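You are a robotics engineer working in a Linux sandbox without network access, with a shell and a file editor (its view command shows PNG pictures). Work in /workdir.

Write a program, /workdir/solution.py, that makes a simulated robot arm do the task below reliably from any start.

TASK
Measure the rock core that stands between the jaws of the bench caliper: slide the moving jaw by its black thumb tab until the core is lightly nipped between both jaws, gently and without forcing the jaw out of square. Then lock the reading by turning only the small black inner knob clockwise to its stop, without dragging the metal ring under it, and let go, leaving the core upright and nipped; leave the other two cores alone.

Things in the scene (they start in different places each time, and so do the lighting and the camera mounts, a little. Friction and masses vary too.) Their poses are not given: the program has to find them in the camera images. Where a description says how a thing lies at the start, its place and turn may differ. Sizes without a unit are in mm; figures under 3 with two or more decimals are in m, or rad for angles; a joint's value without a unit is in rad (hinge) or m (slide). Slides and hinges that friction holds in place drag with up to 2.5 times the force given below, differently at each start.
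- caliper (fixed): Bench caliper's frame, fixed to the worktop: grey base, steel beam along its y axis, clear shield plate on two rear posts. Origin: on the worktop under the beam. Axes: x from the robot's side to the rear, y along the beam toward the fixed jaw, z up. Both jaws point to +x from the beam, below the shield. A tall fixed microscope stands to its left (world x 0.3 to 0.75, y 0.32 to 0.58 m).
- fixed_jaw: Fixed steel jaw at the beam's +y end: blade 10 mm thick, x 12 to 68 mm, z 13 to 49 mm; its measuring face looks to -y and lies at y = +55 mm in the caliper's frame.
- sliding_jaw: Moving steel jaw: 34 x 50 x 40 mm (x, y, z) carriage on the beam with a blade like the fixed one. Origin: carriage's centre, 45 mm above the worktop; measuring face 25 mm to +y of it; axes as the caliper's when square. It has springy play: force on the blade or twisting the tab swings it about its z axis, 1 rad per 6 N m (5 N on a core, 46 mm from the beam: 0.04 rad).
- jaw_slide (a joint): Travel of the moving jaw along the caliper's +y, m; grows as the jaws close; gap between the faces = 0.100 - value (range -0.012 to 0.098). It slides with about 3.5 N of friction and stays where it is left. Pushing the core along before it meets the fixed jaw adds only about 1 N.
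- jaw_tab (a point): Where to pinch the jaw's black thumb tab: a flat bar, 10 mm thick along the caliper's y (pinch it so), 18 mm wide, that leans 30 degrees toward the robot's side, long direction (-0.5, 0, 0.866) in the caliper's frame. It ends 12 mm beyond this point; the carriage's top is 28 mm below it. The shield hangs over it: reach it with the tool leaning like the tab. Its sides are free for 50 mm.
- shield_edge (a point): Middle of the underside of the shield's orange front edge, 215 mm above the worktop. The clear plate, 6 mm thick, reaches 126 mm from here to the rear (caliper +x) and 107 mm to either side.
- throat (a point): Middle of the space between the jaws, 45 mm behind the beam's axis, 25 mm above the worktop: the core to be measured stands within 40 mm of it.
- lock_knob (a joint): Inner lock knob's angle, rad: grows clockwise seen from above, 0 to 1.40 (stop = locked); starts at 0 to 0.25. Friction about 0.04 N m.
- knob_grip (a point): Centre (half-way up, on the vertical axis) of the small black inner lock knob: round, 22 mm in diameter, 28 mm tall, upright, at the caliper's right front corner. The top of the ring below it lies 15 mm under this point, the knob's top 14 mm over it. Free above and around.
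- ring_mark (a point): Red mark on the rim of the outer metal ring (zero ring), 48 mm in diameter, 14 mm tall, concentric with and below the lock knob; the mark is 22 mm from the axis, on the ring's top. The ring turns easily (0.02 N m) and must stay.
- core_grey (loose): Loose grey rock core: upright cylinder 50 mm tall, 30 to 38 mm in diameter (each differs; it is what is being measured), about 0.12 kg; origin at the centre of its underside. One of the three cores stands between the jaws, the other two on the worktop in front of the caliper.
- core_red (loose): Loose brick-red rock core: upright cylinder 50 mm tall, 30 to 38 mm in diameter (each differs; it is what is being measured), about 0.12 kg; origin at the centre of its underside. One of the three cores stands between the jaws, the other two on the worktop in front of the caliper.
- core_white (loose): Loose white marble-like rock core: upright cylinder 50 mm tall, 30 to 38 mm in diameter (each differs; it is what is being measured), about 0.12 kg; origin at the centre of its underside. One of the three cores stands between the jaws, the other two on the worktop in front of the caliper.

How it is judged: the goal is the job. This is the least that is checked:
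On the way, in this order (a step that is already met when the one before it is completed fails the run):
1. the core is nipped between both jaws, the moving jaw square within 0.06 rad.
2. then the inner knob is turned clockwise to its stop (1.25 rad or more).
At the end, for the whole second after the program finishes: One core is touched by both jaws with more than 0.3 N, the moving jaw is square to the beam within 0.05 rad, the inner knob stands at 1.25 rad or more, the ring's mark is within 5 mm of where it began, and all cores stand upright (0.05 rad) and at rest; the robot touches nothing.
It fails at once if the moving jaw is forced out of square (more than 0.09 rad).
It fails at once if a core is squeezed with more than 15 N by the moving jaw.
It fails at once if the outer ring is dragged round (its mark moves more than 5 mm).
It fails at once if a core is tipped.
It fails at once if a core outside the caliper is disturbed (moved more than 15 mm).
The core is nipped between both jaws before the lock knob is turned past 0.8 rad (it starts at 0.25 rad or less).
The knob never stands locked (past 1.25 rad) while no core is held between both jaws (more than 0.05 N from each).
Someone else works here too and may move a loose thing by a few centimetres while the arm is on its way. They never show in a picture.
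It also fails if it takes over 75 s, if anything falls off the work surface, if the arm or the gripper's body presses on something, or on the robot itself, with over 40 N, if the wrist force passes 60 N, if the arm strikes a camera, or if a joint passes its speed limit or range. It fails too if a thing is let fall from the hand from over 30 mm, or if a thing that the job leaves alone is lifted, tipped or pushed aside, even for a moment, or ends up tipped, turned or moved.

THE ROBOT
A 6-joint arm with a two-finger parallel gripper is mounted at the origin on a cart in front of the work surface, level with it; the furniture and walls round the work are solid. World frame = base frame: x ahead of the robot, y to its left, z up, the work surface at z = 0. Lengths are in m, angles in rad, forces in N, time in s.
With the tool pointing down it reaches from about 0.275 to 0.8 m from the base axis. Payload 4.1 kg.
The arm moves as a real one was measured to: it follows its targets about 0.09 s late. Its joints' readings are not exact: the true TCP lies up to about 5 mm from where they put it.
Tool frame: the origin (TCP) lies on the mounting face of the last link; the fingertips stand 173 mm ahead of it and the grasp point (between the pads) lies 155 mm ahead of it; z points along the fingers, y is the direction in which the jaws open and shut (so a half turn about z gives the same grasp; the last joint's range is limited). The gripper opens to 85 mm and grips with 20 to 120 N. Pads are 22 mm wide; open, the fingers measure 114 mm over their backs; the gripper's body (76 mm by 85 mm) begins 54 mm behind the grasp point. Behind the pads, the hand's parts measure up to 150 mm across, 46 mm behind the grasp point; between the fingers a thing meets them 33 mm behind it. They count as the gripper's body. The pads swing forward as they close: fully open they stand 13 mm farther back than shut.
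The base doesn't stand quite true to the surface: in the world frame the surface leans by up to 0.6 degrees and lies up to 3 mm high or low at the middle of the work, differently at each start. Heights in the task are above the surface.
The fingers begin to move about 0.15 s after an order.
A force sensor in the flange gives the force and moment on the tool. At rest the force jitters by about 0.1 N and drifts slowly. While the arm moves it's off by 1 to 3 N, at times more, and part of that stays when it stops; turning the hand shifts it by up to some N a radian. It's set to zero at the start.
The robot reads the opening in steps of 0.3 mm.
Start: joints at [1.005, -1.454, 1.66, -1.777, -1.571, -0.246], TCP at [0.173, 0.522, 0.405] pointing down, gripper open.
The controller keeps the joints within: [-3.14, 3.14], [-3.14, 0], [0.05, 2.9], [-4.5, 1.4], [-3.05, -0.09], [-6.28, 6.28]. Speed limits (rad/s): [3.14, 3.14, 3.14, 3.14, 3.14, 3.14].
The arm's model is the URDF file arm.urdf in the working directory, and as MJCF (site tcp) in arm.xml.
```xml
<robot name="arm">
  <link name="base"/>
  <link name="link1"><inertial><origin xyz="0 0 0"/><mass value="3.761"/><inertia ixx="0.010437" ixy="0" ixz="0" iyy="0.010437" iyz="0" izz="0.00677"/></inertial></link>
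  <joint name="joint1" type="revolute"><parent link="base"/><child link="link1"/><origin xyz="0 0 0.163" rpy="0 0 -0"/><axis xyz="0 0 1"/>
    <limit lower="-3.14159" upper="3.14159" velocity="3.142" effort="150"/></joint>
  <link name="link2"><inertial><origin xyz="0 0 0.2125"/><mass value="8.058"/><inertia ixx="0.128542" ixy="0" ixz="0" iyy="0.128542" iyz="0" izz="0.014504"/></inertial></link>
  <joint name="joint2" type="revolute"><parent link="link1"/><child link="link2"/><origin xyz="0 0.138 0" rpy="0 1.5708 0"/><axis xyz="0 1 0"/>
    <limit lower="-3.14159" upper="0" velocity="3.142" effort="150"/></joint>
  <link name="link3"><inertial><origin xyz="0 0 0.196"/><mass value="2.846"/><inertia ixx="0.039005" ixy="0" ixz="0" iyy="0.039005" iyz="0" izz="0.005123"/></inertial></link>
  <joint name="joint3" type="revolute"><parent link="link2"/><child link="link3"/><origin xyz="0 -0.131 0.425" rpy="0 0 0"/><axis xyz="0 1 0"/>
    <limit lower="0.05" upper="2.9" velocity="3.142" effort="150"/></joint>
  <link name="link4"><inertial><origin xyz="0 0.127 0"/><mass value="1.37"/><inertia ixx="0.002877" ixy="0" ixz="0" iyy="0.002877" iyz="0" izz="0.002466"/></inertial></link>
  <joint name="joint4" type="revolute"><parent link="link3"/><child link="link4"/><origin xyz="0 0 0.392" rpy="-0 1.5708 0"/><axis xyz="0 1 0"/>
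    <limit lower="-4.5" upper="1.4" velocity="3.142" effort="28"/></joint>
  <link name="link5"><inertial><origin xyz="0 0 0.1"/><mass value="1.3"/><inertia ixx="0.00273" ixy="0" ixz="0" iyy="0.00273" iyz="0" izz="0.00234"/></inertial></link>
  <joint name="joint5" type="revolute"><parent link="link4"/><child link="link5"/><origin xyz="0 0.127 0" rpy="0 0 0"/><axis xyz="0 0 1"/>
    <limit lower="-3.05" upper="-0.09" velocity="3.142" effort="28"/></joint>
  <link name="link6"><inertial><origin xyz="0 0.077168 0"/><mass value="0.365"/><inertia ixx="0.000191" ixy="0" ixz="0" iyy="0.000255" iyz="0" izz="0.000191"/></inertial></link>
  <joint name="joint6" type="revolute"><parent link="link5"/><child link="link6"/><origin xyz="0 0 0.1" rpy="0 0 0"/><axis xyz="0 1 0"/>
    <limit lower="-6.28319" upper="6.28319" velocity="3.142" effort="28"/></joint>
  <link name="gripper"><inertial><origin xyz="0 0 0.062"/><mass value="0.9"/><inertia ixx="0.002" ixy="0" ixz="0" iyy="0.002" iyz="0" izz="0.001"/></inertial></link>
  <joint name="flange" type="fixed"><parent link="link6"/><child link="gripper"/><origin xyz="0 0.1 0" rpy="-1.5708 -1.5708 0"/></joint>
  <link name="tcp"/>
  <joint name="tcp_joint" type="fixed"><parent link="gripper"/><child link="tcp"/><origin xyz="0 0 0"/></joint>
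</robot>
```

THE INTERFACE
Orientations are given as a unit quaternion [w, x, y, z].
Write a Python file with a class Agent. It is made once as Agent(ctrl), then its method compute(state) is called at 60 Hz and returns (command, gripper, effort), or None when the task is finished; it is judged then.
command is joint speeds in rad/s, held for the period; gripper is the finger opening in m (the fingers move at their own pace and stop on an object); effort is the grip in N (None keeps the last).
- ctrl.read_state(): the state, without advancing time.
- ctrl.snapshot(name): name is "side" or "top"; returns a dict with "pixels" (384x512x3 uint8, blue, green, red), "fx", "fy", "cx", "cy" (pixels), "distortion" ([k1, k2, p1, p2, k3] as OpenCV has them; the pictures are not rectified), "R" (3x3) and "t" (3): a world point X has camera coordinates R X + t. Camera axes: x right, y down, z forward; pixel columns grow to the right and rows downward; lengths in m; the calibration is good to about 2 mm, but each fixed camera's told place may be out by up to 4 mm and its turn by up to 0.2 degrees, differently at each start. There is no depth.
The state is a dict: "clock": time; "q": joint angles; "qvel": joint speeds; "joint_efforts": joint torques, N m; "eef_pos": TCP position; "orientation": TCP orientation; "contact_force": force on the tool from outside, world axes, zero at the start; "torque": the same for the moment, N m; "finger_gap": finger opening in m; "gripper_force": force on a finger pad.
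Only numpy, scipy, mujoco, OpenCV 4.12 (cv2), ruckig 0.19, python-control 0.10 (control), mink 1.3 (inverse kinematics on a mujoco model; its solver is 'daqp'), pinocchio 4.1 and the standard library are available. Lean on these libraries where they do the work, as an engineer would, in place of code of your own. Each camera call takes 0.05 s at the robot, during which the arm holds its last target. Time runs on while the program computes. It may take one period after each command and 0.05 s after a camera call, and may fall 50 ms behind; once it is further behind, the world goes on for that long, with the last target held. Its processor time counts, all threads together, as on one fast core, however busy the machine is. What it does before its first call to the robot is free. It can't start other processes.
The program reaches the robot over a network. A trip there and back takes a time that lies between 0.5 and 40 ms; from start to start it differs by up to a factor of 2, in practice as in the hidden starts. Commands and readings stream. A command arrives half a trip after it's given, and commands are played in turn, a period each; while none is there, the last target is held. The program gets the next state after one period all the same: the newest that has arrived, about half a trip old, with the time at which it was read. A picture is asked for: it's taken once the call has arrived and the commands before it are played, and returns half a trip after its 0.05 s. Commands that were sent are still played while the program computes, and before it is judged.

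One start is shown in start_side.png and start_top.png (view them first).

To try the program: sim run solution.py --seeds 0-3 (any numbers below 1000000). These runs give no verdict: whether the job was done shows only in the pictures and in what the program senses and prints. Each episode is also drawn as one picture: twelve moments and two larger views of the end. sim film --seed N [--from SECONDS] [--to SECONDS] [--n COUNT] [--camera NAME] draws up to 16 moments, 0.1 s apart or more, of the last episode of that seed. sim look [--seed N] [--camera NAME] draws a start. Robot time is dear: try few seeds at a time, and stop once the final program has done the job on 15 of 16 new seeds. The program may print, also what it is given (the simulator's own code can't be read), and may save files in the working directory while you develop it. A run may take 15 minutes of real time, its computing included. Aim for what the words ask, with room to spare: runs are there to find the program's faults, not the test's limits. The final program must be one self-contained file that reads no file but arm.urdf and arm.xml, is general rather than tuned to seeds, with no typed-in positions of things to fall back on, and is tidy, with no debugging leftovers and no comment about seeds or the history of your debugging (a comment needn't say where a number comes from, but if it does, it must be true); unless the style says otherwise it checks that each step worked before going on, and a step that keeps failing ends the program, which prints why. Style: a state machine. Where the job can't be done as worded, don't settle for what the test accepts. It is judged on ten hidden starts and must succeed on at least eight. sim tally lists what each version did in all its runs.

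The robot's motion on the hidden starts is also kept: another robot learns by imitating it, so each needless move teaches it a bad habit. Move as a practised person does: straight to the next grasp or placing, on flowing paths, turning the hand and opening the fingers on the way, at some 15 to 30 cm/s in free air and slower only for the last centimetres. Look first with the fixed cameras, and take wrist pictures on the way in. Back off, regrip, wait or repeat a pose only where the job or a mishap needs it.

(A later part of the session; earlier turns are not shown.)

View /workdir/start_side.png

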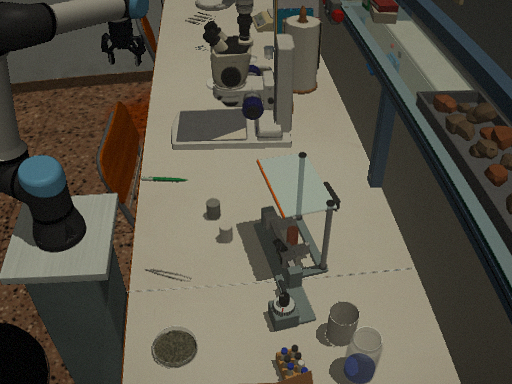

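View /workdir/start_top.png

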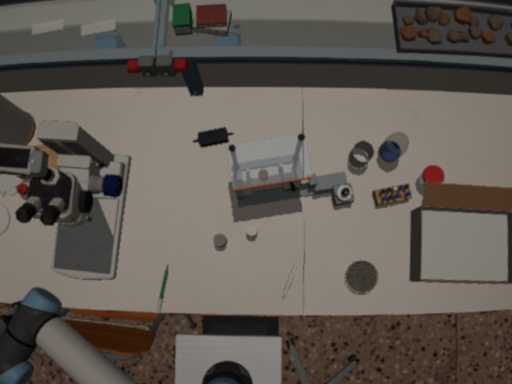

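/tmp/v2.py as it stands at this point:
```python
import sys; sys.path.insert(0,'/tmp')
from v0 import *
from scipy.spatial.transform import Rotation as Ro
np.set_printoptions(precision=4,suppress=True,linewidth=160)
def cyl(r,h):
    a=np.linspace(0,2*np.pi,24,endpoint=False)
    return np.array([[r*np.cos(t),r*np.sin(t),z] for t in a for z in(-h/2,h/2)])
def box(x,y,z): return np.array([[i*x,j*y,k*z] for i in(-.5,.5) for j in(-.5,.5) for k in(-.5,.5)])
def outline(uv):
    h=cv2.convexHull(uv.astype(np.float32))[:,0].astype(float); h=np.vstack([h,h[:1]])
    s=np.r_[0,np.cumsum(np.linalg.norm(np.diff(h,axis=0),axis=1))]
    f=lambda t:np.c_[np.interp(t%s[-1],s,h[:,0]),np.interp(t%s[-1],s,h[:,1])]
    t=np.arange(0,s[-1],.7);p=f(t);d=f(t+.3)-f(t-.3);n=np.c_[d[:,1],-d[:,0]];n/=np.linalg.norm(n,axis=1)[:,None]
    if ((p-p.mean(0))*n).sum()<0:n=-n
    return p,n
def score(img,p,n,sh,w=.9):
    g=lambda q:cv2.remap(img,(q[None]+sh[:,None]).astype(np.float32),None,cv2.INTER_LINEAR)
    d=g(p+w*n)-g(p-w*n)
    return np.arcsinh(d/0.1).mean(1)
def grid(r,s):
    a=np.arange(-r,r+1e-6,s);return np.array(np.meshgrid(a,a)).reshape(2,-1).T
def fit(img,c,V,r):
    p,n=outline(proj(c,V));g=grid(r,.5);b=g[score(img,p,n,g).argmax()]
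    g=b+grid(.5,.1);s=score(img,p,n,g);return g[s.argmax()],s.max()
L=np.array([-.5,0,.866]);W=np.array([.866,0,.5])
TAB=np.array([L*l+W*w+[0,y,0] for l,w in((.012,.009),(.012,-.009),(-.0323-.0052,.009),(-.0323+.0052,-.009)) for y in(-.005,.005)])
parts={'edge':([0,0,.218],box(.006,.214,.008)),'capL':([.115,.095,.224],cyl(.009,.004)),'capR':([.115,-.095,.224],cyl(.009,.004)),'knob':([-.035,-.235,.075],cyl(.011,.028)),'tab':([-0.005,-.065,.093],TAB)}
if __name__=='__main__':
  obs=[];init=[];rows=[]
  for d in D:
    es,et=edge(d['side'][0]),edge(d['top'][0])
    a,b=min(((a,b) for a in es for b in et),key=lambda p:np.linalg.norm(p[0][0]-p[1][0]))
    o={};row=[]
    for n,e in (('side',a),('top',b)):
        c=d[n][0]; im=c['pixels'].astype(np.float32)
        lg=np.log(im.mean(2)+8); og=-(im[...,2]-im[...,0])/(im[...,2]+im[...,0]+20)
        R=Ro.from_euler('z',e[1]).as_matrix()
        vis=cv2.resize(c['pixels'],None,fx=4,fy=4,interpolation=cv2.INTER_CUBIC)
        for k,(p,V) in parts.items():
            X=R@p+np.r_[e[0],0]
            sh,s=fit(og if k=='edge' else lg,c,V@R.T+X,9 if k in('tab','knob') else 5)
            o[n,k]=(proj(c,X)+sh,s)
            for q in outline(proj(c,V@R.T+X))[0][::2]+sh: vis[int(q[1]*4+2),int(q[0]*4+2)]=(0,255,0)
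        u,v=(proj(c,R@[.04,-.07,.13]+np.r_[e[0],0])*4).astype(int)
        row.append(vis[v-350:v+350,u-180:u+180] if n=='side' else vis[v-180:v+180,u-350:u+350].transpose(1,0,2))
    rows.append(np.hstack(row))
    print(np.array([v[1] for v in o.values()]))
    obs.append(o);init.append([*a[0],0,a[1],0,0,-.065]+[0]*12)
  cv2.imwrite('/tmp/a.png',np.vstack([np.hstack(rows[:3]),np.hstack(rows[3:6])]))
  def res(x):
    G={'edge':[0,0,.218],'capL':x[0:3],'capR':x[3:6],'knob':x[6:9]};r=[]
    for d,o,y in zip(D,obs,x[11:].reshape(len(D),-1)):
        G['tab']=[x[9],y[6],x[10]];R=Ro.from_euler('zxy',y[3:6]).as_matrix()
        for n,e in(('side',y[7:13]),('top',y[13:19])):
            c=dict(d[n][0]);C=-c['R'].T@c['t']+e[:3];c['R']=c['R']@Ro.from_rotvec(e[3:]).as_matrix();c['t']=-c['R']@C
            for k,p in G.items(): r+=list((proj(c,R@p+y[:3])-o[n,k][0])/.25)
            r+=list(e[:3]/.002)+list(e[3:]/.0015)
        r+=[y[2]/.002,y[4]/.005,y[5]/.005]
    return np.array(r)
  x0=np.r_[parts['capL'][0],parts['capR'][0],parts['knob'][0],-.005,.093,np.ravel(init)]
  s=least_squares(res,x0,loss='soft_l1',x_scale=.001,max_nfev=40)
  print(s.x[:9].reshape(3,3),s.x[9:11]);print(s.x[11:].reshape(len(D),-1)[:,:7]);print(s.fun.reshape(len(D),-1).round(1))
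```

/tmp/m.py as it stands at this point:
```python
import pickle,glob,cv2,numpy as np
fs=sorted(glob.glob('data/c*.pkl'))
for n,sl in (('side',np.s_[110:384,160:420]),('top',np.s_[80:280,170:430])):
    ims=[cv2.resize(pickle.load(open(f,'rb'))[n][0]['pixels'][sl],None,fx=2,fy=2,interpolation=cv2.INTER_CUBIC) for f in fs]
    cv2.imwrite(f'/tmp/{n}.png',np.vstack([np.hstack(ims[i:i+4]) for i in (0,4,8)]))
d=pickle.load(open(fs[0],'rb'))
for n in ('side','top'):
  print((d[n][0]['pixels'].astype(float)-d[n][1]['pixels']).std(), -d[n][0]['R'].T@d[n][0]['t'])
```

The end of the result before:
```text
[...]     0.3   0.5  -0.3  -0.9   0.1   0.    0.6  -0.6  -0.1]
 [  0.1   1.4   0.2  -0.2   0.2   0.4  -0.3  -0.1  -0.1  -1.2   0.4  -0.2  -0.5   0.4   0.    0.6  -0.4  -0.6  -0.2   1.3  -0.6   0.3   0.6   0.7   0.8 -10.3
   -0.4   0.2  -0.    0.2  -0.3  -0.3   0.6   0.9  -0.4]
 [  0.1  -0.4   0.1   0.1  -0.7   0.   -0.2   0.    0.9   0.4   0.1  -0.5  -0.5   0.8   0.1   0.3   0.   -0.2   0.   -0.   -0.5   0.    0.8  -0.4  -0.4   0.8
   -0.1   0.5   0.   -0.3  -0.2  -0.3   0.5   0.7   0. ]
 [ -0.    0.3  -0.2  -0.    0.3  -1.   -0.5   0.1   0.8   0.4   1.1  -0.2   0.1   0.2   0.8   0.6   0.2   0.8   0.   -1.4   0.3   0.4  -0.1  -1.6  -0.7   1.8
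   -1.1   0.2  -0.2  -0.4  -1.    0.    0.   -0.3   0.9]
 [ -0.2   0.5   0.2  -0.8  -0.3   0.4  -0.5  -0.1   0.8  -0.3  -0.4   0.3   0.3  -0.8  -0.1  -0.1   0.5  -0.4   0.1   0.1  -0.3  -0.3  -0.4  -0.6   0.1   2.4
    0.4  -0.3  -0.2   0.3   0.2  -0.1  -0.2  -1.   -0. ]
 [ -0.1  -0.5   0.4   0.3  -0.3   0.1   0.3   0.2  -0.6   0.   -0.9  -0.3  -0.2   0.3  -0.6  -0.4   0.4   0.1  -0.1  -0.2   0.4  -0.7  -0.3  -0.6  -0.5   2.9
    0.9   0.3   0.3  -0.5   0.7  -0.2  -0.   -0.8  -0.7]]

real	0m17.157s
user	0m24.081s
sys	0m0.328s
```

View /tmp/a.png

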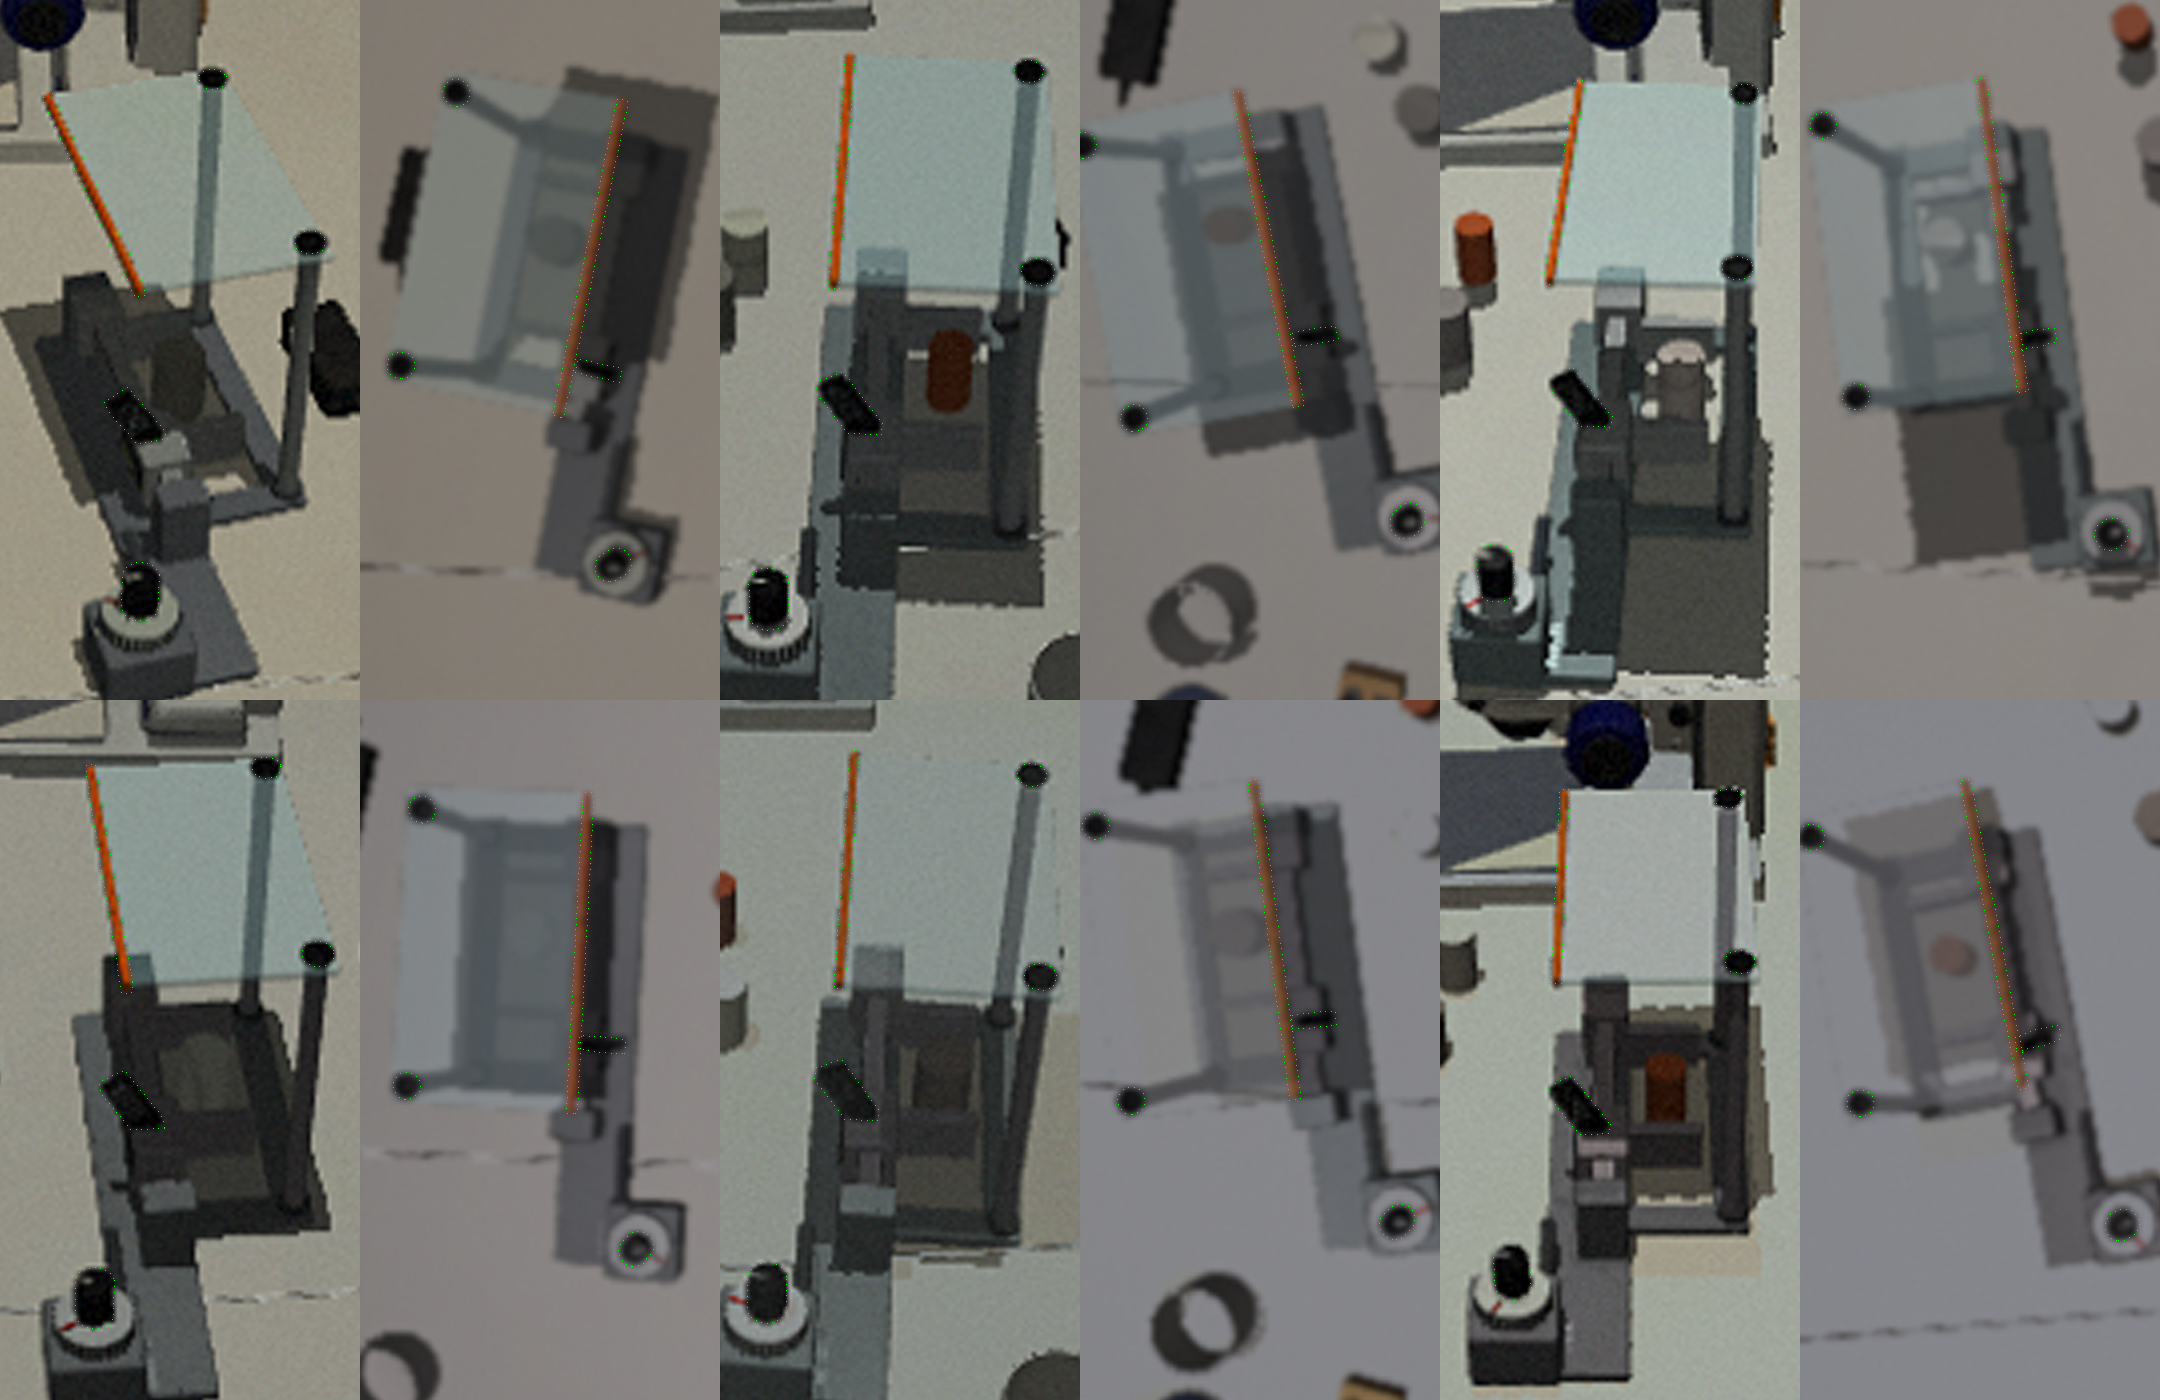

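```bash
cd /workdir; sed -i "s/    return np.array(r)/    r+=[(x[0]-x[3])\/1e-4]\n    return np.array(r)/; s/;print(s.fun.reshape(len(D),-1).round(1))/;print(s.fun[:-1].reshape(len(D),-1)[:,[8,9,24,25]].round(1));print(s.x[11:].reshape(len(D),-1)[:,7:]*1000)/; s/\[-.035,-.235,.075\]/[-.03,-.214,.074]/; s/-0.005,-.065,.093/0.003,-.065,.093/;s/max_nfev=40/max_nfev=80/" /tmp/v2.py; python /tmp/v2.py | tail -42
```

```text
[2.2596 3.2802 3.0032 2.9433 2.1439 1.7937 2.5734 2.8238 2.7747 2.4847]
[2.2623 2.9884 3.1306 2.8562 1.9726 1.7721 2.8579 2.8302 2.7412 2.2749]
[2.2343 3.2278 2.9897 2.5383 2.1858 1.7602 2.8867 2.9788 2.7409 2.4948]
[[ 0.1125  0.0921  0.223 ]
 [ 0.1125 -0.0956  0.2225]
 [-0.0299 -0.214   0.0736]] [0.003  0.0917]
[[ 0.5784  0.01   -0.0008  0.1764 -0.0013  0.0064 -0.075 ]
 [ 0.6056 -0.11    0.001  -0.1927  0.0018 -0.0013 -0.0671]
 [ 0.5163  0.0249  0.0012 -0.1611  0.0038 -0.001  -0.0635]
 [ 0.5248 -0.0698 -0.001   0.0352 -0.0031 -0.0056 -0.0643]
 [ 0.6093 -0.1002  0.0006 -0.1676 -0.0018  0.0039 -0.0591]
 [ 0.5215  0.0586  0.0004 -0.0858  0.0054 -0.0006 -0.0663]
 [ 0.5962 -0.1168  0.0012 -0.0522 -0.0028 -0.0001 -0.0746]
 [ 0.5189  0.1071  0.0012 -0.1054  0.004  -0.0025 -0.0652]
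 [ 0.5509 -0.1423  0.001  -0.1431  0.0031  0.0004 -0.0761]
 [ 0.558  -0.0592  0.      0.1109 -0.0013  0.0033 -0.064 ]
 [ 0.5366  0.0499 -0.0004  0.1151 -0.0051  0.0001 -0.0659]
 [ 0.5709 -0.1084 -0.0003 -0.1862 -0.0036 -0.0038 -0.0619]]
[[-0.3  0.2 -0.3 -1.2]
 [ 0.5  0.4 -0.5  0.9]
 [-0.7 -0.1  0.2 -3.9]
 [-0.5 -0.1  0.1 -6.4]
 [ 1.4  0.1 -0.1  1.9]
 [-0.1 -2.7  1.8 -4.2]
 [ 0.2  0.  -0.1  1.3]
 [-0.3 -1.   0.6 -9.2]
 [ 0.9  0.2 -0.2  0.7]
 [ 0.2  0.5 -0.6  1.7]
 [ 1.  -0.1 -0.   2.9]
 [-0.9  0.  -0.5  3.5]]
[[-1.2581  0.8318  0.6536 -1.1833 -0.41   -0.8916  1.2581 -0.8318  0.1392  0.6796  1.4879  0.2539]
 [ 0.9902 -0.7296 -0.0206  0.4688  0.2598  1.1339 -0.9902  0.7296 -1.0112 -0.4957 -0.8609 -0.4911]
 [ 0.4764 -0.8589 -0.1925  0.7384 -0.3563  0.9565 -0.4764  0.8589 -0.9193 -0.434   0.0328 -0.6964]
 [-0.6135 -0.3666  1.4428 -0.7242 -0.6792 -0.3567  0.6135  0.3666 -0.2774 -0.3378  0.4749 -0.0014]
 [-0.8878  0.2209 -0.9162  0.3449 -0.1894 -0.2515  0.8878 -0.2209  0.2725  0.0083  0.6923 -0.1771]
 [ 0.1181 -0.3322 -1.3079  0.7004 -0.3031  0.8528 -0.1181  0.3322  0.7359  0.2462  0.2772 -0.8084]
 [-0.5895 -1.0088 -0.3265  0.7896 -0.2937 -0.3163  0.5895  1.0088 -0.7488 -1.2937  0.2876 -0.0725]
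 [ 0.7922 -0.2679 -1.0302  0.6074  0.02    0.8579 -0.7922  0.2679 -0.1067  0.2841 -0.4782 -0.3608]
 [ 0.2347 -1.0801 -0.868   1.1175  0.1902  0.4904 -0.2347  1.0801 -0.0728 -0.543  -0.2698 -0.4443]
 [ 2.2989 -0.4037  0.2956  0.2361  1.1338  0.8591 -2.2989  0.4037 -0.307  -0.6679 -1.538   0.0539]
 [-0.7339  0.616   0.677  -1.1126 -0.106  -0.1859  0.7339 -0.616  -0.2866  0.3519  0.2727 -0.1304]
 [-1.8319 -0.7813 -0.2741  0.4232 -0.9207 -0.5042  1.8319  0.7813  0.5445 -0.7848  1.1364 -0.3381]]
```

```bash
cd /workdir; cat > solution.py <<'E'
"""Nip a rock core in the bench caliper, then lock the reading.

State machine: LOOK, REACH_TAB, PINCH_TAB, SLIDE, NIP, RELEASE_TAB, REACH_KNOB,
PINCH_KNOB, TURN_KNOB, LEAVE. Each state is a generator that yields once per
control period and returns the next state; a failed check raises StepFailed.

The caliper frame used here has the task's axes, with its origin on the worktop
under the middle of the shield's orange edge.
"""
from collections import deque

import cv2
import mink
import mujoco
import numpy as np
from ruckig import InputParameter, Ruckig, Trajectory
from scipy.interpolate import BSpline
from scipy.optimize import least_squares
from scipy.spatial.transform import Rotation, Slerp

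DT = 1 / 60
GRASP_AHEAD = 0.155
GRIP_FORCE = 20.0
UP = np.array([0.0, 0.0, 1.0])

# Caliper geometry in the caliper frame, m; the landmarks' places were triangulated from pictures.
EDGE = np.array([0.0, 0.0, 0.218])
EDGE_LENGTH = 0.214
POST_CAPS = np.array([[0.1125, 0.0921, 0.2228], [0.1125, -0.0956, 0.2228]])
KNOB = np.array([-0.030, -0.214, 0.074])
KNOB_DIAMETER = 0.022
TAB = np.array([0.003, 0.0, 0.0925])
TAB_SEARCH = (-0.095, -0.020)
TAB_THICKNESS = 0.010
TAB_ALONG = np.array([-0.5, 0.0, 0.866])
TAB_ACROSS = np.array([0.866, 0.0, 0.5])


class StepFailed(Exception):
    """A step did not work; the message says why."""


# ---------------------------------------------------------------- vision

def cylinder(radius, height):
    angles = np.linspace(0, 2 * np.pi, 24, endpoint=False)
    return np.array([[radius * np.cos(a), radius * np.sin(a), z]
                     for a in angles for z in (-height / 2, height / 2)])


def box(*size):
    return np.array([[i, j, k] for i in (-.5, .5) for j in (-.5, .5) for k in (-.5, .5)]) * size


TAB_SHAPE = np.array([TAB_ALONG * along + TAB_ACROSS * across + [0, y, 0]
                      for along, across in ((.012, .009), (.012, -.009), (-.0375, .009), (-.0271, -.009))
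                      for y in (-TAB_THICKNESS / 2, TAB_THICKNESS / 2)])
# (centre, convex shape, what makes it stand out)
LANDMARKS = [(EDGE, box(0.006, EDGE_LENGTH, 0.008), "orange"),
             (POST_CAPS[0], cylinder(0.009, 0.004), "dark"),
             (POST_CAPS[1], cylinder(0.009, 0.004), "dark"),
             (KNOB, cylinder(KNOB_DIAMETER / 2, 0.028), "dark")]


class Frame:
    """A rigid frame in the world."""

    def __init__(self, origin, rotation):
        self.origin, self.rotation = np.asarray(origin), rotation
        self.axes = rotation.as_matrix()

    def point(self, local):
        return np.asarray(local) @ self.axes.T + self.origin


class View:
    """One calibrated picture."""

    def __init__(self, shot):
        self.R, self.t = np.asarray(shot["R"]), np.asarray(shot["t"])
        self.centre = -self.R.T @ self.t
        self.K = np.array([[shot["fx"], 0, shot["cx"]], [0, shot["fy"], shot["cy"]], [0, 0, 1]])
        self.distortion = np.asarray(shot["distortion"], float)
        blue, green, red = cv2.split(shot["pixels"].astype(np.float32))
        orange = (red - blue) / (red + blue + 20)
        self.cue = {"orange": orange, "dark": -np.log((red + green + blue) / 3 + 8)}
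        self.orange_mask = (orange > 0.25) & ((red - green) / (red + green + 10) > 0.10)

    def project(self, points, error=np.zeros(6)):
        """Pixels of world points; error is the camera's shift and turn from its told pose."""
        turn = self.R @ cv2.Rodrigues(error[3:])[0]
        local = (np.reshape(points, (-1, 3)) - self.centre - error[:3]) @ turn.T
        return cv2.projectPoints(local, np.zeros(3), np.zeros(3), self.K, self.distortion)[0][:, 0]

    def on_plane(self, pixels, z):
        rays = cv2.undistortPoints(pixels.astype(float)[:, None], self.K, self.distortion)[:, 0]
        rays = np.c_[rays, np.ones(len(rays))] @ self.R
        return self.centre + rays * ((z - self.centre[2]) / rays[:, 2:])

    def edge_candidates(self):
        """Caliper frames suggested by thin orange streaks about as long as the shield's edge."""
        joined = cv2.dilate(self.orange_mask.astype(np.uint8), np.ones((3, 3), np.uint8))
        count, labels, stats, _ = cv2.connectedComponentsWithStats(joined)
        frames = []
        for label in np.flatnonzero(stats[1:, cv2.CC_STAT_AREA] > 100) + 1:
            pixels = np.argwhere((labels == label) & self.orange_mask)[:, ::-1]
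            points = self.on_plane(pixels, EDGE[2])[:, :2]
            mean = points.mean(0)
            along, across = np.linalg.svd(points - mean, full_matrices=False)[2]
            along = along * np.sign(along[1])
            span = (points - mean) @ along
            if 0.7 < np.ptp(span) / EDGE_LENGTH < 1.25 and np.std(points @ across) < 0.005:
                middle = mean + along * (span.max() + span.min()) / 2
                frames.append(Frame([*middle, 0], Rotation.from_euler("z", np.arctan2(-along[0], along[1]))))
        return frames

    def contrast(self, cue, corners, shifts):
        """How well the convex outline of the pixels `corners` stands out, at each of the shifts."""
        hull = cv2.convexHull(corners.astype(np.float32))[:, 0]
        hull = np.vstack([hull, hull[:1]])
        arc = np.r_[0, np.cumsum(np.linalg.norm(np.diff(hull, axis=0), axis=1))]
        ahead, behind = (np.stack([np.interp((np.arange(0, arc[-1], 0.7) + step) % arc[-1], arc, c)
                                   for c in hull.T], 1) for step in (0.3, -0.3))
        outline = (ahead + behind) / 2
        outward = (ahead - behind)[:, ::-1] * [1, -1]
        outward *= 0.9 / np.linalg.norm(outward, axis=1, keepdims=True)
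        inside, outside = (cv2.remap(self.cue[cue], (p + shifts[:, None]).astype(np.float32), None,
                                     cv2.INTER_LINEAR, borderMode=cv2.BORDER_REPLICATE)
                           for p in (outline - outward, outline + outward))
        return np.arcsinh((inside - outside) / 0.1).mean(1)

    def find(self, frame, centre, shape, cue):
        """Pixel of a landmark's centre, searched for near where `frame` puts it."""
        corners = self.project(frame.point(centre + shape))
        best = np.zeros(2)
        for reach, step in ((8.0, 0.5), (0.5, 0.1)):
            ticks = np.arange(-reach, reach + step / 2, step)
            shifts = best + np.stack(np.meshgrid(ticks, ticks), -1).reshape(-1, 2)
            best = shifts[self.contrast(cue, corners, shifts).argmax()]
        return self.project(frame.point(centre))[0] + best


def locate_caliper(views):
    """The caliper's frame and the tab's y in it."""
    pairs = [(a, b) for a in views[0].edge_candidates() for b in views[1].edge_candidates()
             if np.linalg.norm(a.origin - b.origin) < 0.04 and (a.rotation.inv() * b.rotation).magnitude() < 0.08]
    if not pairs:
        raise StepFailed("the shield's orange edge was not found in both pictures")
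    guesses = min(pairs, key=lambda pair: np.linalg.norm(pair[0].origin - pair[1].origin))
    seen = [np.array([view.find(guess, *mark) for mark in LANDMARKS]) for view, guess in zip(views, guesses)]
    centres = np.array([mark[0] for mark in LANDMARKS])

    # Unknowns: the caliper's origin, its yaw and lean, and both cameras' pose errors.
    def unpack(x):
        return Frame(x[:3], Rotation.from_euler("zxy", x[3:6])), x[6:].reshape(2, 6)

    def pixel_errors(x):
        frame, errors = unpack(x)
        return np.vstack([view.project(frame.point(centres), error) - pixels
                          for view, error, pixels in zip(views, errors, seen)])

    def residuals(x):
        misses = pixel_errors(x).ravel() / 0.2
        camera_spread = np.tile(np.repeat([0.002, 0.0015], 3), 2)
        return np.r_[2 * np.arcsinh(misses / 2), x[2] / 0.002, x[4:6] / 0.005, x[6:] / camera_spread]

    start = np.r_[guesses[0].origin, guesses[0].rotation.as_rotvec()[2], np.zeros(14)]
    fit = least_squares(residuals, start, x_scale=0.001, max_nfev=25, ftol=1e-4).x
    if np.sum(np.linalg.norm(pixel_errors(fit), axis=1) < 1.0) < 6:
        raise StepFailed("the caliper's landmarks do not fit together")
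    frame, errors = unpack(fit)

    places = np.arange(*TAB_SEARCH, 0.0005)
    scores = np.zeros(len(places))
    for view, error in zip(views, errors):
        track = view.project(frame.point(TAB + np.outer(places, [0, 1, 0])), error)
        middle = len(places) // 2
        corners = view.project(frame.point(TAB + [0, places[middle], 0] + TAB_SHAPE), error)
        scores += view.contrast("dark", corners, track - track[middle])
    if scores.max() < 1.5:
        raise StepFailed("the thumb tab was not found")
    return frame, places[scores.argmax()]


# ---------------------------------------------------------------- motion

def profile(length, speed, acceleration, start_speed=0.0, end_speed=0.0):
    """Distances along a jerk-limited move, one per control period."""
    request = InputParameter(1)
    request.current_velocity, request.target_velocity = [start_speed], [end_speed]
    request.target_position = [length]
    request.max_velocity, request.max_acceleration = [speed], [acceleration]
    request.max_jerk = [6 * acceleration]
    move = Trajectory(1)
    Ruckig(1).calculate(request, move)
    times = np.linspace(0, move.duration, max(round(move.duration / DT), 1) + 1)[1:]
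    return np.array([move.at_time(t)[0][0] for t in times])


class Arm:
    """Holds the commanded grasp point and hand orientation and turns them into joint speeds."""

    def __init__(self):
        model = mujoco.MjModel.from_xml_path("arm.xml")
        self.configuration = mink.Configuration(model)
        self.task = mink.FrameTask("tcp", "site", position_cost=1.0, orientation_cost=0.3)
        self.limits = [mink.ConfigurationLimit(model),
                       mink.VelocityLimit(model, {model.joint(i).name: 2.5 for i in range(model.njnt)})]
        self.position = self.rotation = None

    def start_at(self, q):
        self.configuration.update(np.array(q))
        tcp = self.configuration.get_transform_frame_to_world("tcp", "site")
        self.rotation = Rotation.from_matrix(tcp.rotation().as_matrix())
        self.position = tcp.translation() + self.rotation.apply(UP * GRASP_AHEAD)

    def joint_speeds(self):
        tcp = self.position - self.rotation.apply(UP * GRASP_AHEAD)
        self.task.set_target(mink.SE3.from_rotation_and_translation(
            mink.SO3.from_matrix(self.rotation.as_matrix()), tcp))
        speeds = mink.solve_ik(self.configuration, [self.task], DT, "daqp", damping=1e-8, limits=self.limits)
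        self.configuration.integrate_inplace(speeds, DT)
        return speeds


# ---------------------------------------------------------------- the job

class Agent:
    def __init__(self, ctrl):
        self.ctrl = ctrl
        self.arm = Arm()
        self.opening = 0.085
        self.state = None
        self.wrenches = deque(maxlen=60)
        self.tare = np.zeros(6)
        self.step = "LOOK"
        self.machine = self.run()

    def compute(self, state):
        if self.state is None:
            self.arm.start_at(state["q"])
        self.state = state
        self.wrenches.append(np.r_[state["contact_force"], state["torque"]])
        try:
            next(self.machine)
        except StopIteration:
            return None
        except StepFailed as failure:
            print(f"Stopped in {self.step}: {failure}")
            return None
        return self.arm.joint_speeds(), self.opening, GRIP_FORCE

    def run(self):
        while self.step != "DONE":
            self.step = yield from getattr(self, self.step.lower())()

    # ---- sensing and moving

    def wrench(self, samples=3):
        return np.mean(list(self.wrenches)[-samples:], axis=0) - self.tare

    def force(self, samples=3):
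        return self.wrench(samples)[:3]

    def zero_sensor(self):
        self.tare = self.tare + self.wrench(5)

    def wait(self, seconds):
        for _ in range(round(seconds / DT)):
            yield

    def travel(self, points, rotation, turn_between=(0.0, 1.0), slow_end=0.0, opening=None):
        degree = min(3, len(points))
        knots = np.r_[np.zeros(degree), np.linspace(0, 1, len(points) - degree + 2), np.ones(degree)]
        curve = BSpline(knots, np.vstack([self.arm.position, points]), degree)(np.linspace(0, 1, 2000))
        arc = np.r_[0, np.cumsum(np.linalg.norm(np.diff(curve, axis=0), axis=1))]
        if slow_end:
            fast = profile(arc[-1] - slow_end, 0.28, 0.7, end_speed=0.07)
            distances = np.r_[fast, fast[-1] + profile(slow_end, 0.07, 0.4, start_speed=0.07)]
        else:
            distances = profile(arc[-1], 0.2, 0.7)
        turn = Slerp([0, 1], Rotation.concatenate([self.arm.rotation, rotation]))
        for distance in distances:
            share = np.interp(distance / arc[-1], turn_between, (0, 1))
            self.arm.position = np.array([np.interp(distance, arc, c) for c in curve.T])
            self.arm.rotation = turn(share * share * (3 - 2 * share))
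            if opening is not None and share > 0.3:
                self.opening = opening
            yield

    def hand(self, lean, yaw=0.0):
        return self.caliper.rotation * Rotation.from_euler("xyz", [np.pi, -lean, yaw])

    # ---- states

    def look(self):
        views = [View(self.ctrl.snapshot(name)) for name in ("side", "top")]
        self.caliper, self.tab_y = locate_caliper(views)
        yield
        return "REACH_TAB"

    def reach_tab(self):
        tab = TAB + [0, self.tab_y, 0] + 0.004 * TAB_ALONG
        start = self.arm.position
        corner = np.array([start[0], 0.14, start[2]])
        line = self.caliper.point(tab + np.outer([0.16, 0.08, 0.04, 0.0], TAB_ALONG))
        yield from self.travel([corner, *line], self.hand(np.pi / 6), (0.0, 0.85), 0.02, 0.04)
        yield from self.wait(0.2)
        return "PINCH_TAB"

    def pinch_tab(self):
        self.zero_sensor()
        self.opening = 0.0
        yield from self.wait(1.0)
        return "SLIDE"

    def slide(self):
        along = self.caliper.axes[:, 1]
        start = self.arm.position.copy()
        for d in profile(-0.012 - self.tab_y, 0.04, 0.2, end_speed=0.005):
            self.arm.position = start + along * d
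            yield
            if self.force() @ along < -15:
                raise StepFailed("hit")
        return "NIP"

    def nip(self):
        along = self.caliper.axes[:, 1]
        base = None
        for i in range(400):
            self.arm.position = self.arm.position + along * 0.005 * DT
            yield
            if i == 25:
                base = self.force(8) @ along
            if i > 25 and base - self.force() @ along > 4 or self.force() @ along < -15:
                break
        yield from self.wait(0.6)
        return "RELEASE_TAB"

    def release_tab(self):
        self.opening = 0.04
        yield from self.wait(0.7)
        return "REACH_KNOB"

    def reach_knob(self):
        out = self.caliper.axes @ TAB_ALONG
        here = self.arm.position
        grip = KNOB + 0.013 * UP
        points = [here + 0.03 * out, here + 0.075 * out,
                  *self.caliper.point([grip + [-0.02, 0, 0.085], grip + 0.04 * UP, grip])]
        yield from self.travel(points, self.hand(0.0), (0.2, 0.85), 0.02, 0.05)
        yield from self.wait(0.2)
        return "PINCH_KNOB"

    def pinch_knob(self):
        self.zero_sensor()
        self.opening = 0.0
        for _ in range(60):
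            y = self.arm.rotation.apply([0, 1, 0])
            self.arm.position = self.arm.position + y * np.clip(self.force() @ y * 3e-4, -.01, .01) * DT
            yield
        return "TURN_KNOB"

    def turn_knob(self):
        start = self.arm.rotation
        for a in profile(1.5, 0.7, 3.0):
            self.arm.rotation = start * Rotation.from_rotvec(UP * a)
            f = self.force() * [1, 1, 0]
            self.arm.position = self.arm.position + np.clip(f * 3e-4, -.01, .01) * DT
            yield
        yield from self.wait(0.4)
        return "LEAVE"

    def leave(self):
        self.opening = 0.05
        yield from self.wait(0.5)
        yield from self.travel([self.arm.position + 0.06 * UP], self.arm.rotation)
        return "DONE"
E
cat > devtail.py <<'E'

import pickle as _p, time as _t
_A = Agent
class Agent(_A):
    def __init__(s, ctrl):
        super().__init__(ctrl); s._log=[]; s._shots=[]
        snap=ctrl.snapshot
        class C:
            def snapshot(_, n):
                r=snap(n); s._shots.append(r); return r
            def read_state(_): return ctrl.read_state()
        s.ctrl=C()
    def compute(s, st):
        r=super().compute(st)
        s._log.append(dict(st, step=s.step, cmd=s.arm.position.copy(), rot=s.arm.rotation.as_matrix(), opening=s.opening, tare=s.tare.copy()))
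        if r is None:
            name='logs/%d.pkl'%(_t.time()*1000%1e9)
            c=getattr(s,'caliper',None)
            _p.dump(dict(log=s._log,shots=s._shots,cal=c and (c.origin,c.axes),tab_y=getattr(s,'tab_y',0)),open(name,'wb')); print(name)
        return r
E
mkdir -p logs
cat > /tmp/t.py <<'E'
import sys,pickle,glob,time; sys.path.insert(0,'/workdir')
from solution import *
np.set_printoptions(precision=4,suppress=True)
for f in sorted(glob.glob('data/c*.pkl')):
    d=pickle.load(open(f,'rb'));t=time.process_time()
    fr,y=locate_caliper([View(d[n][0]) for n in('side','top')]);print(fr.origin,fr.rotation.as_rotvec(),round(y,4),round(time.process_time()-t,2))
E
python /tmp/t.py
cat > /tmp/clear.py <<'E'
import sys,pickle,glob,time; sys.path.insert(0,'/workdir')
from solution import *
import solution
np.set_printoptions(precision=3,suppress=True)
def dbox(P,lo,hi): return np.linalg.norm(np.maximum(np.maximum(np.array(lo)-P,P-np.array(hi)),0),axis=1).min()
def surf(x,y,z0,z1): return np.array([[i,j,k] for i in np.linspace(-x,x,5) for j in np.linspace(-y,y,9) for k in np.linspace(z0,z1,12)])
body=np.vstack([surf(.038,.0425,-.155,-.054),surf(.02,.075,-.07,-.03)]); 
for cx,cy,yaw in [(.5,.13,.25),(.5,.13,-.25),(.63,.13,.25),(.63,-.16,-.25),(.5,-.16,.25),(.5,-.16,-.25),(.63,.13,-.25)]:
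    a=Agent(None);a.arm.start_at([1.005,-1.454,1.66,-1.777,-1.571,-0.246]);a.caliper=Frame([cx,cy,0],Rotation.from_euler('z',yaw));a.tab_y=-.065
    a.wrenches.extend([np.zeros(6)]*9); a.state=dict(finger_gap=.04,clock=0)
    out=[]
    for st in('reach_tab','reach_knob'):
        if st=='reach_knob':
            a.arm.position=a.arm.position+a.caliper.axes[:,1]*.07
            for _ in range(30):a.arm.joint_speeds()
        m=[9]*4;vm=0;n=0;am=0;v0=np.zeros(6)
        for _ in getattr(a,st)():
            v=a.arm.joint_speeds();vm=max(vm,abs(v).max());n+=1;am=max(am,abs(v-v0).max()*60);v0=v
            P=a.arm.rotation.apply(body)+a.arm.position; L=(P-a.caliper.origin)@a.caliper.axes
            d=a.arm.configuration.data
            J=np.vstack([np.linspace(d.xpos[i],d.xpos[i+1],8) for i in range(3,7)])
            F=(a.arm.rotation.apply(surf(.011,.035,-.03,.018))+a.arm.position-a.caliper.origin)@a.caliper.axes
            m=np.minimum(m,[dbox(L,[-.003,-.107,.215],[.126,.107,.222]),min(dbox(P,[.3,.32,0],[.75,.58,1]),dbox(J,[.3,.32,0],[.75,.58,1])-.06),dbox((J-a.caliper.origin)@a.caliper.axes,[-.003,-.107,.215],[.126,.107,.222])-.045,F[:,2].min()])
        out.append((m,round(vm,2),round(am,1),round(n/60,2)))
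    print(out,a.arm.configuration.q)
E
python /tmp/clear.py
```

```text
[ 0.5785  0.01   -0.0009] [-0.0006  0.0047  0.1768] -0.0745 0.14
[ 0.6055 -0.1095  0.0014] [ 0.0036 -0.0013 -0.1927] -0.0675 0.12
[0.5166 0.025  0.0013] [ 0.0058 -0.0018 -0.1607] -0.064 0.11
[ 0.525  -0.0692 -0.0015] [-0.0023 -0.0076  0.0353] -0.065 0.11
[ 0.6093 -0.1004  0.0011] [-0.0015  0.0024 -0.1684] -0.0595 0.13
[0.522  0.0584 0.0001] [ 0.0057 -0.0021 -0.0861] -0.069 0.12
[ 0.5958 -0.1168  0.0016] [-0.0018  0.0006 -0.0511] -0.075 0.1
[0.519  0.1072 0.0014] [ 0.0059 -0.0037 -0.105 ] -0.066 0.1
[ 0.5511 -0.1422  0.0011] [ 0.0047 -0.0005 -0.1432] -0.0765 0.12
[ 0.5576 -0.0592  0.0003] [-0.0011  0.0054  0.1117] -0.0645 0.11
[0.5365 0.0497 0.0001] [-0.004   0.      0.1152] -0.0665 0.1
[ 0.5705 -0.1082 -0.0001] [-0.0016 -0.002  -0.1841] -0.062 0.11
[(array([0.018, 0.014, 0.029, 0.075]), np.float64(1.48), np.float64(3.9), 3.68), (array([0.01 , 0.112, 0.029, 0.069]), np.float64(1.48), np.float64(7.3), 2.18)] [-0.416 -1.335  1.976 -2.211 -1.571 -0.666]
[(array([0.018, 0.014, 0.029, 0.075]), np.float64(1.1), np.float64(3.6), 3.53), (array([0.01 , 0.092, 0.029, 0.069]), np.float64(1.64), np.float64(8.6), 2.18)] [-0.487 -1.578  2.257 -2.249 -1.571 -0.237]
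[(array([0.018, 0.014, 0.029, 0.075]), np.float64(1.18), np.float64(3.0), 4.02), (array([0.01 , 0.112, 0.029, 0.069]), np.float64(1.62), np.float64(7.8), 2.18)] [-0.334 -1.068  1.585 -2.087 -1.571 -0.584]
[(array([0.018, 0.014, 0.029, 0.075]), np.float64(1.31), np.float64(3.3), 4.53), (array([0.01 , 0.339, 0.029, 0.069]), np.float64(1.64), np.float64(7.9), 2.18)] [-0.787 -1.076  1.597 -2.092 -1.571 -0.537]
[(array([0.018, 0.014, 0.029, 0.075]), np.float64(1.87), np.float64(4.3), 4.43), (array([0.01 , 0.37 , 0.029, 0.069]), np.float64(1.16), np.float64(6.6), 2.18)] [-0.831 -1.1    1.635 -2.106 -1.571 -1.081]
[(array([0.018, 0.014, 0.029, 0.075]), np.float64(1.79), np.float64(3.9), 4.3), (array([0.01 , 0.326, 0.029, 0.069]), np.float64(1.44), np.float64(7.1), 2.18)] [-0.956 -1.291  1.917 -2.196 -1.571 -0.706]
[(array([0.018, 0.014, 0.029, 0.075]), np.float64(0.97), np.float64(2.7), 3.88), (array([0.01 , 0.092, 0.029, 0.069]), np.float64(1.58), np.float64(8.3), 2.18)] [-0.372 -1.289  1.914 -2.196 -1.571 -0.122]
```

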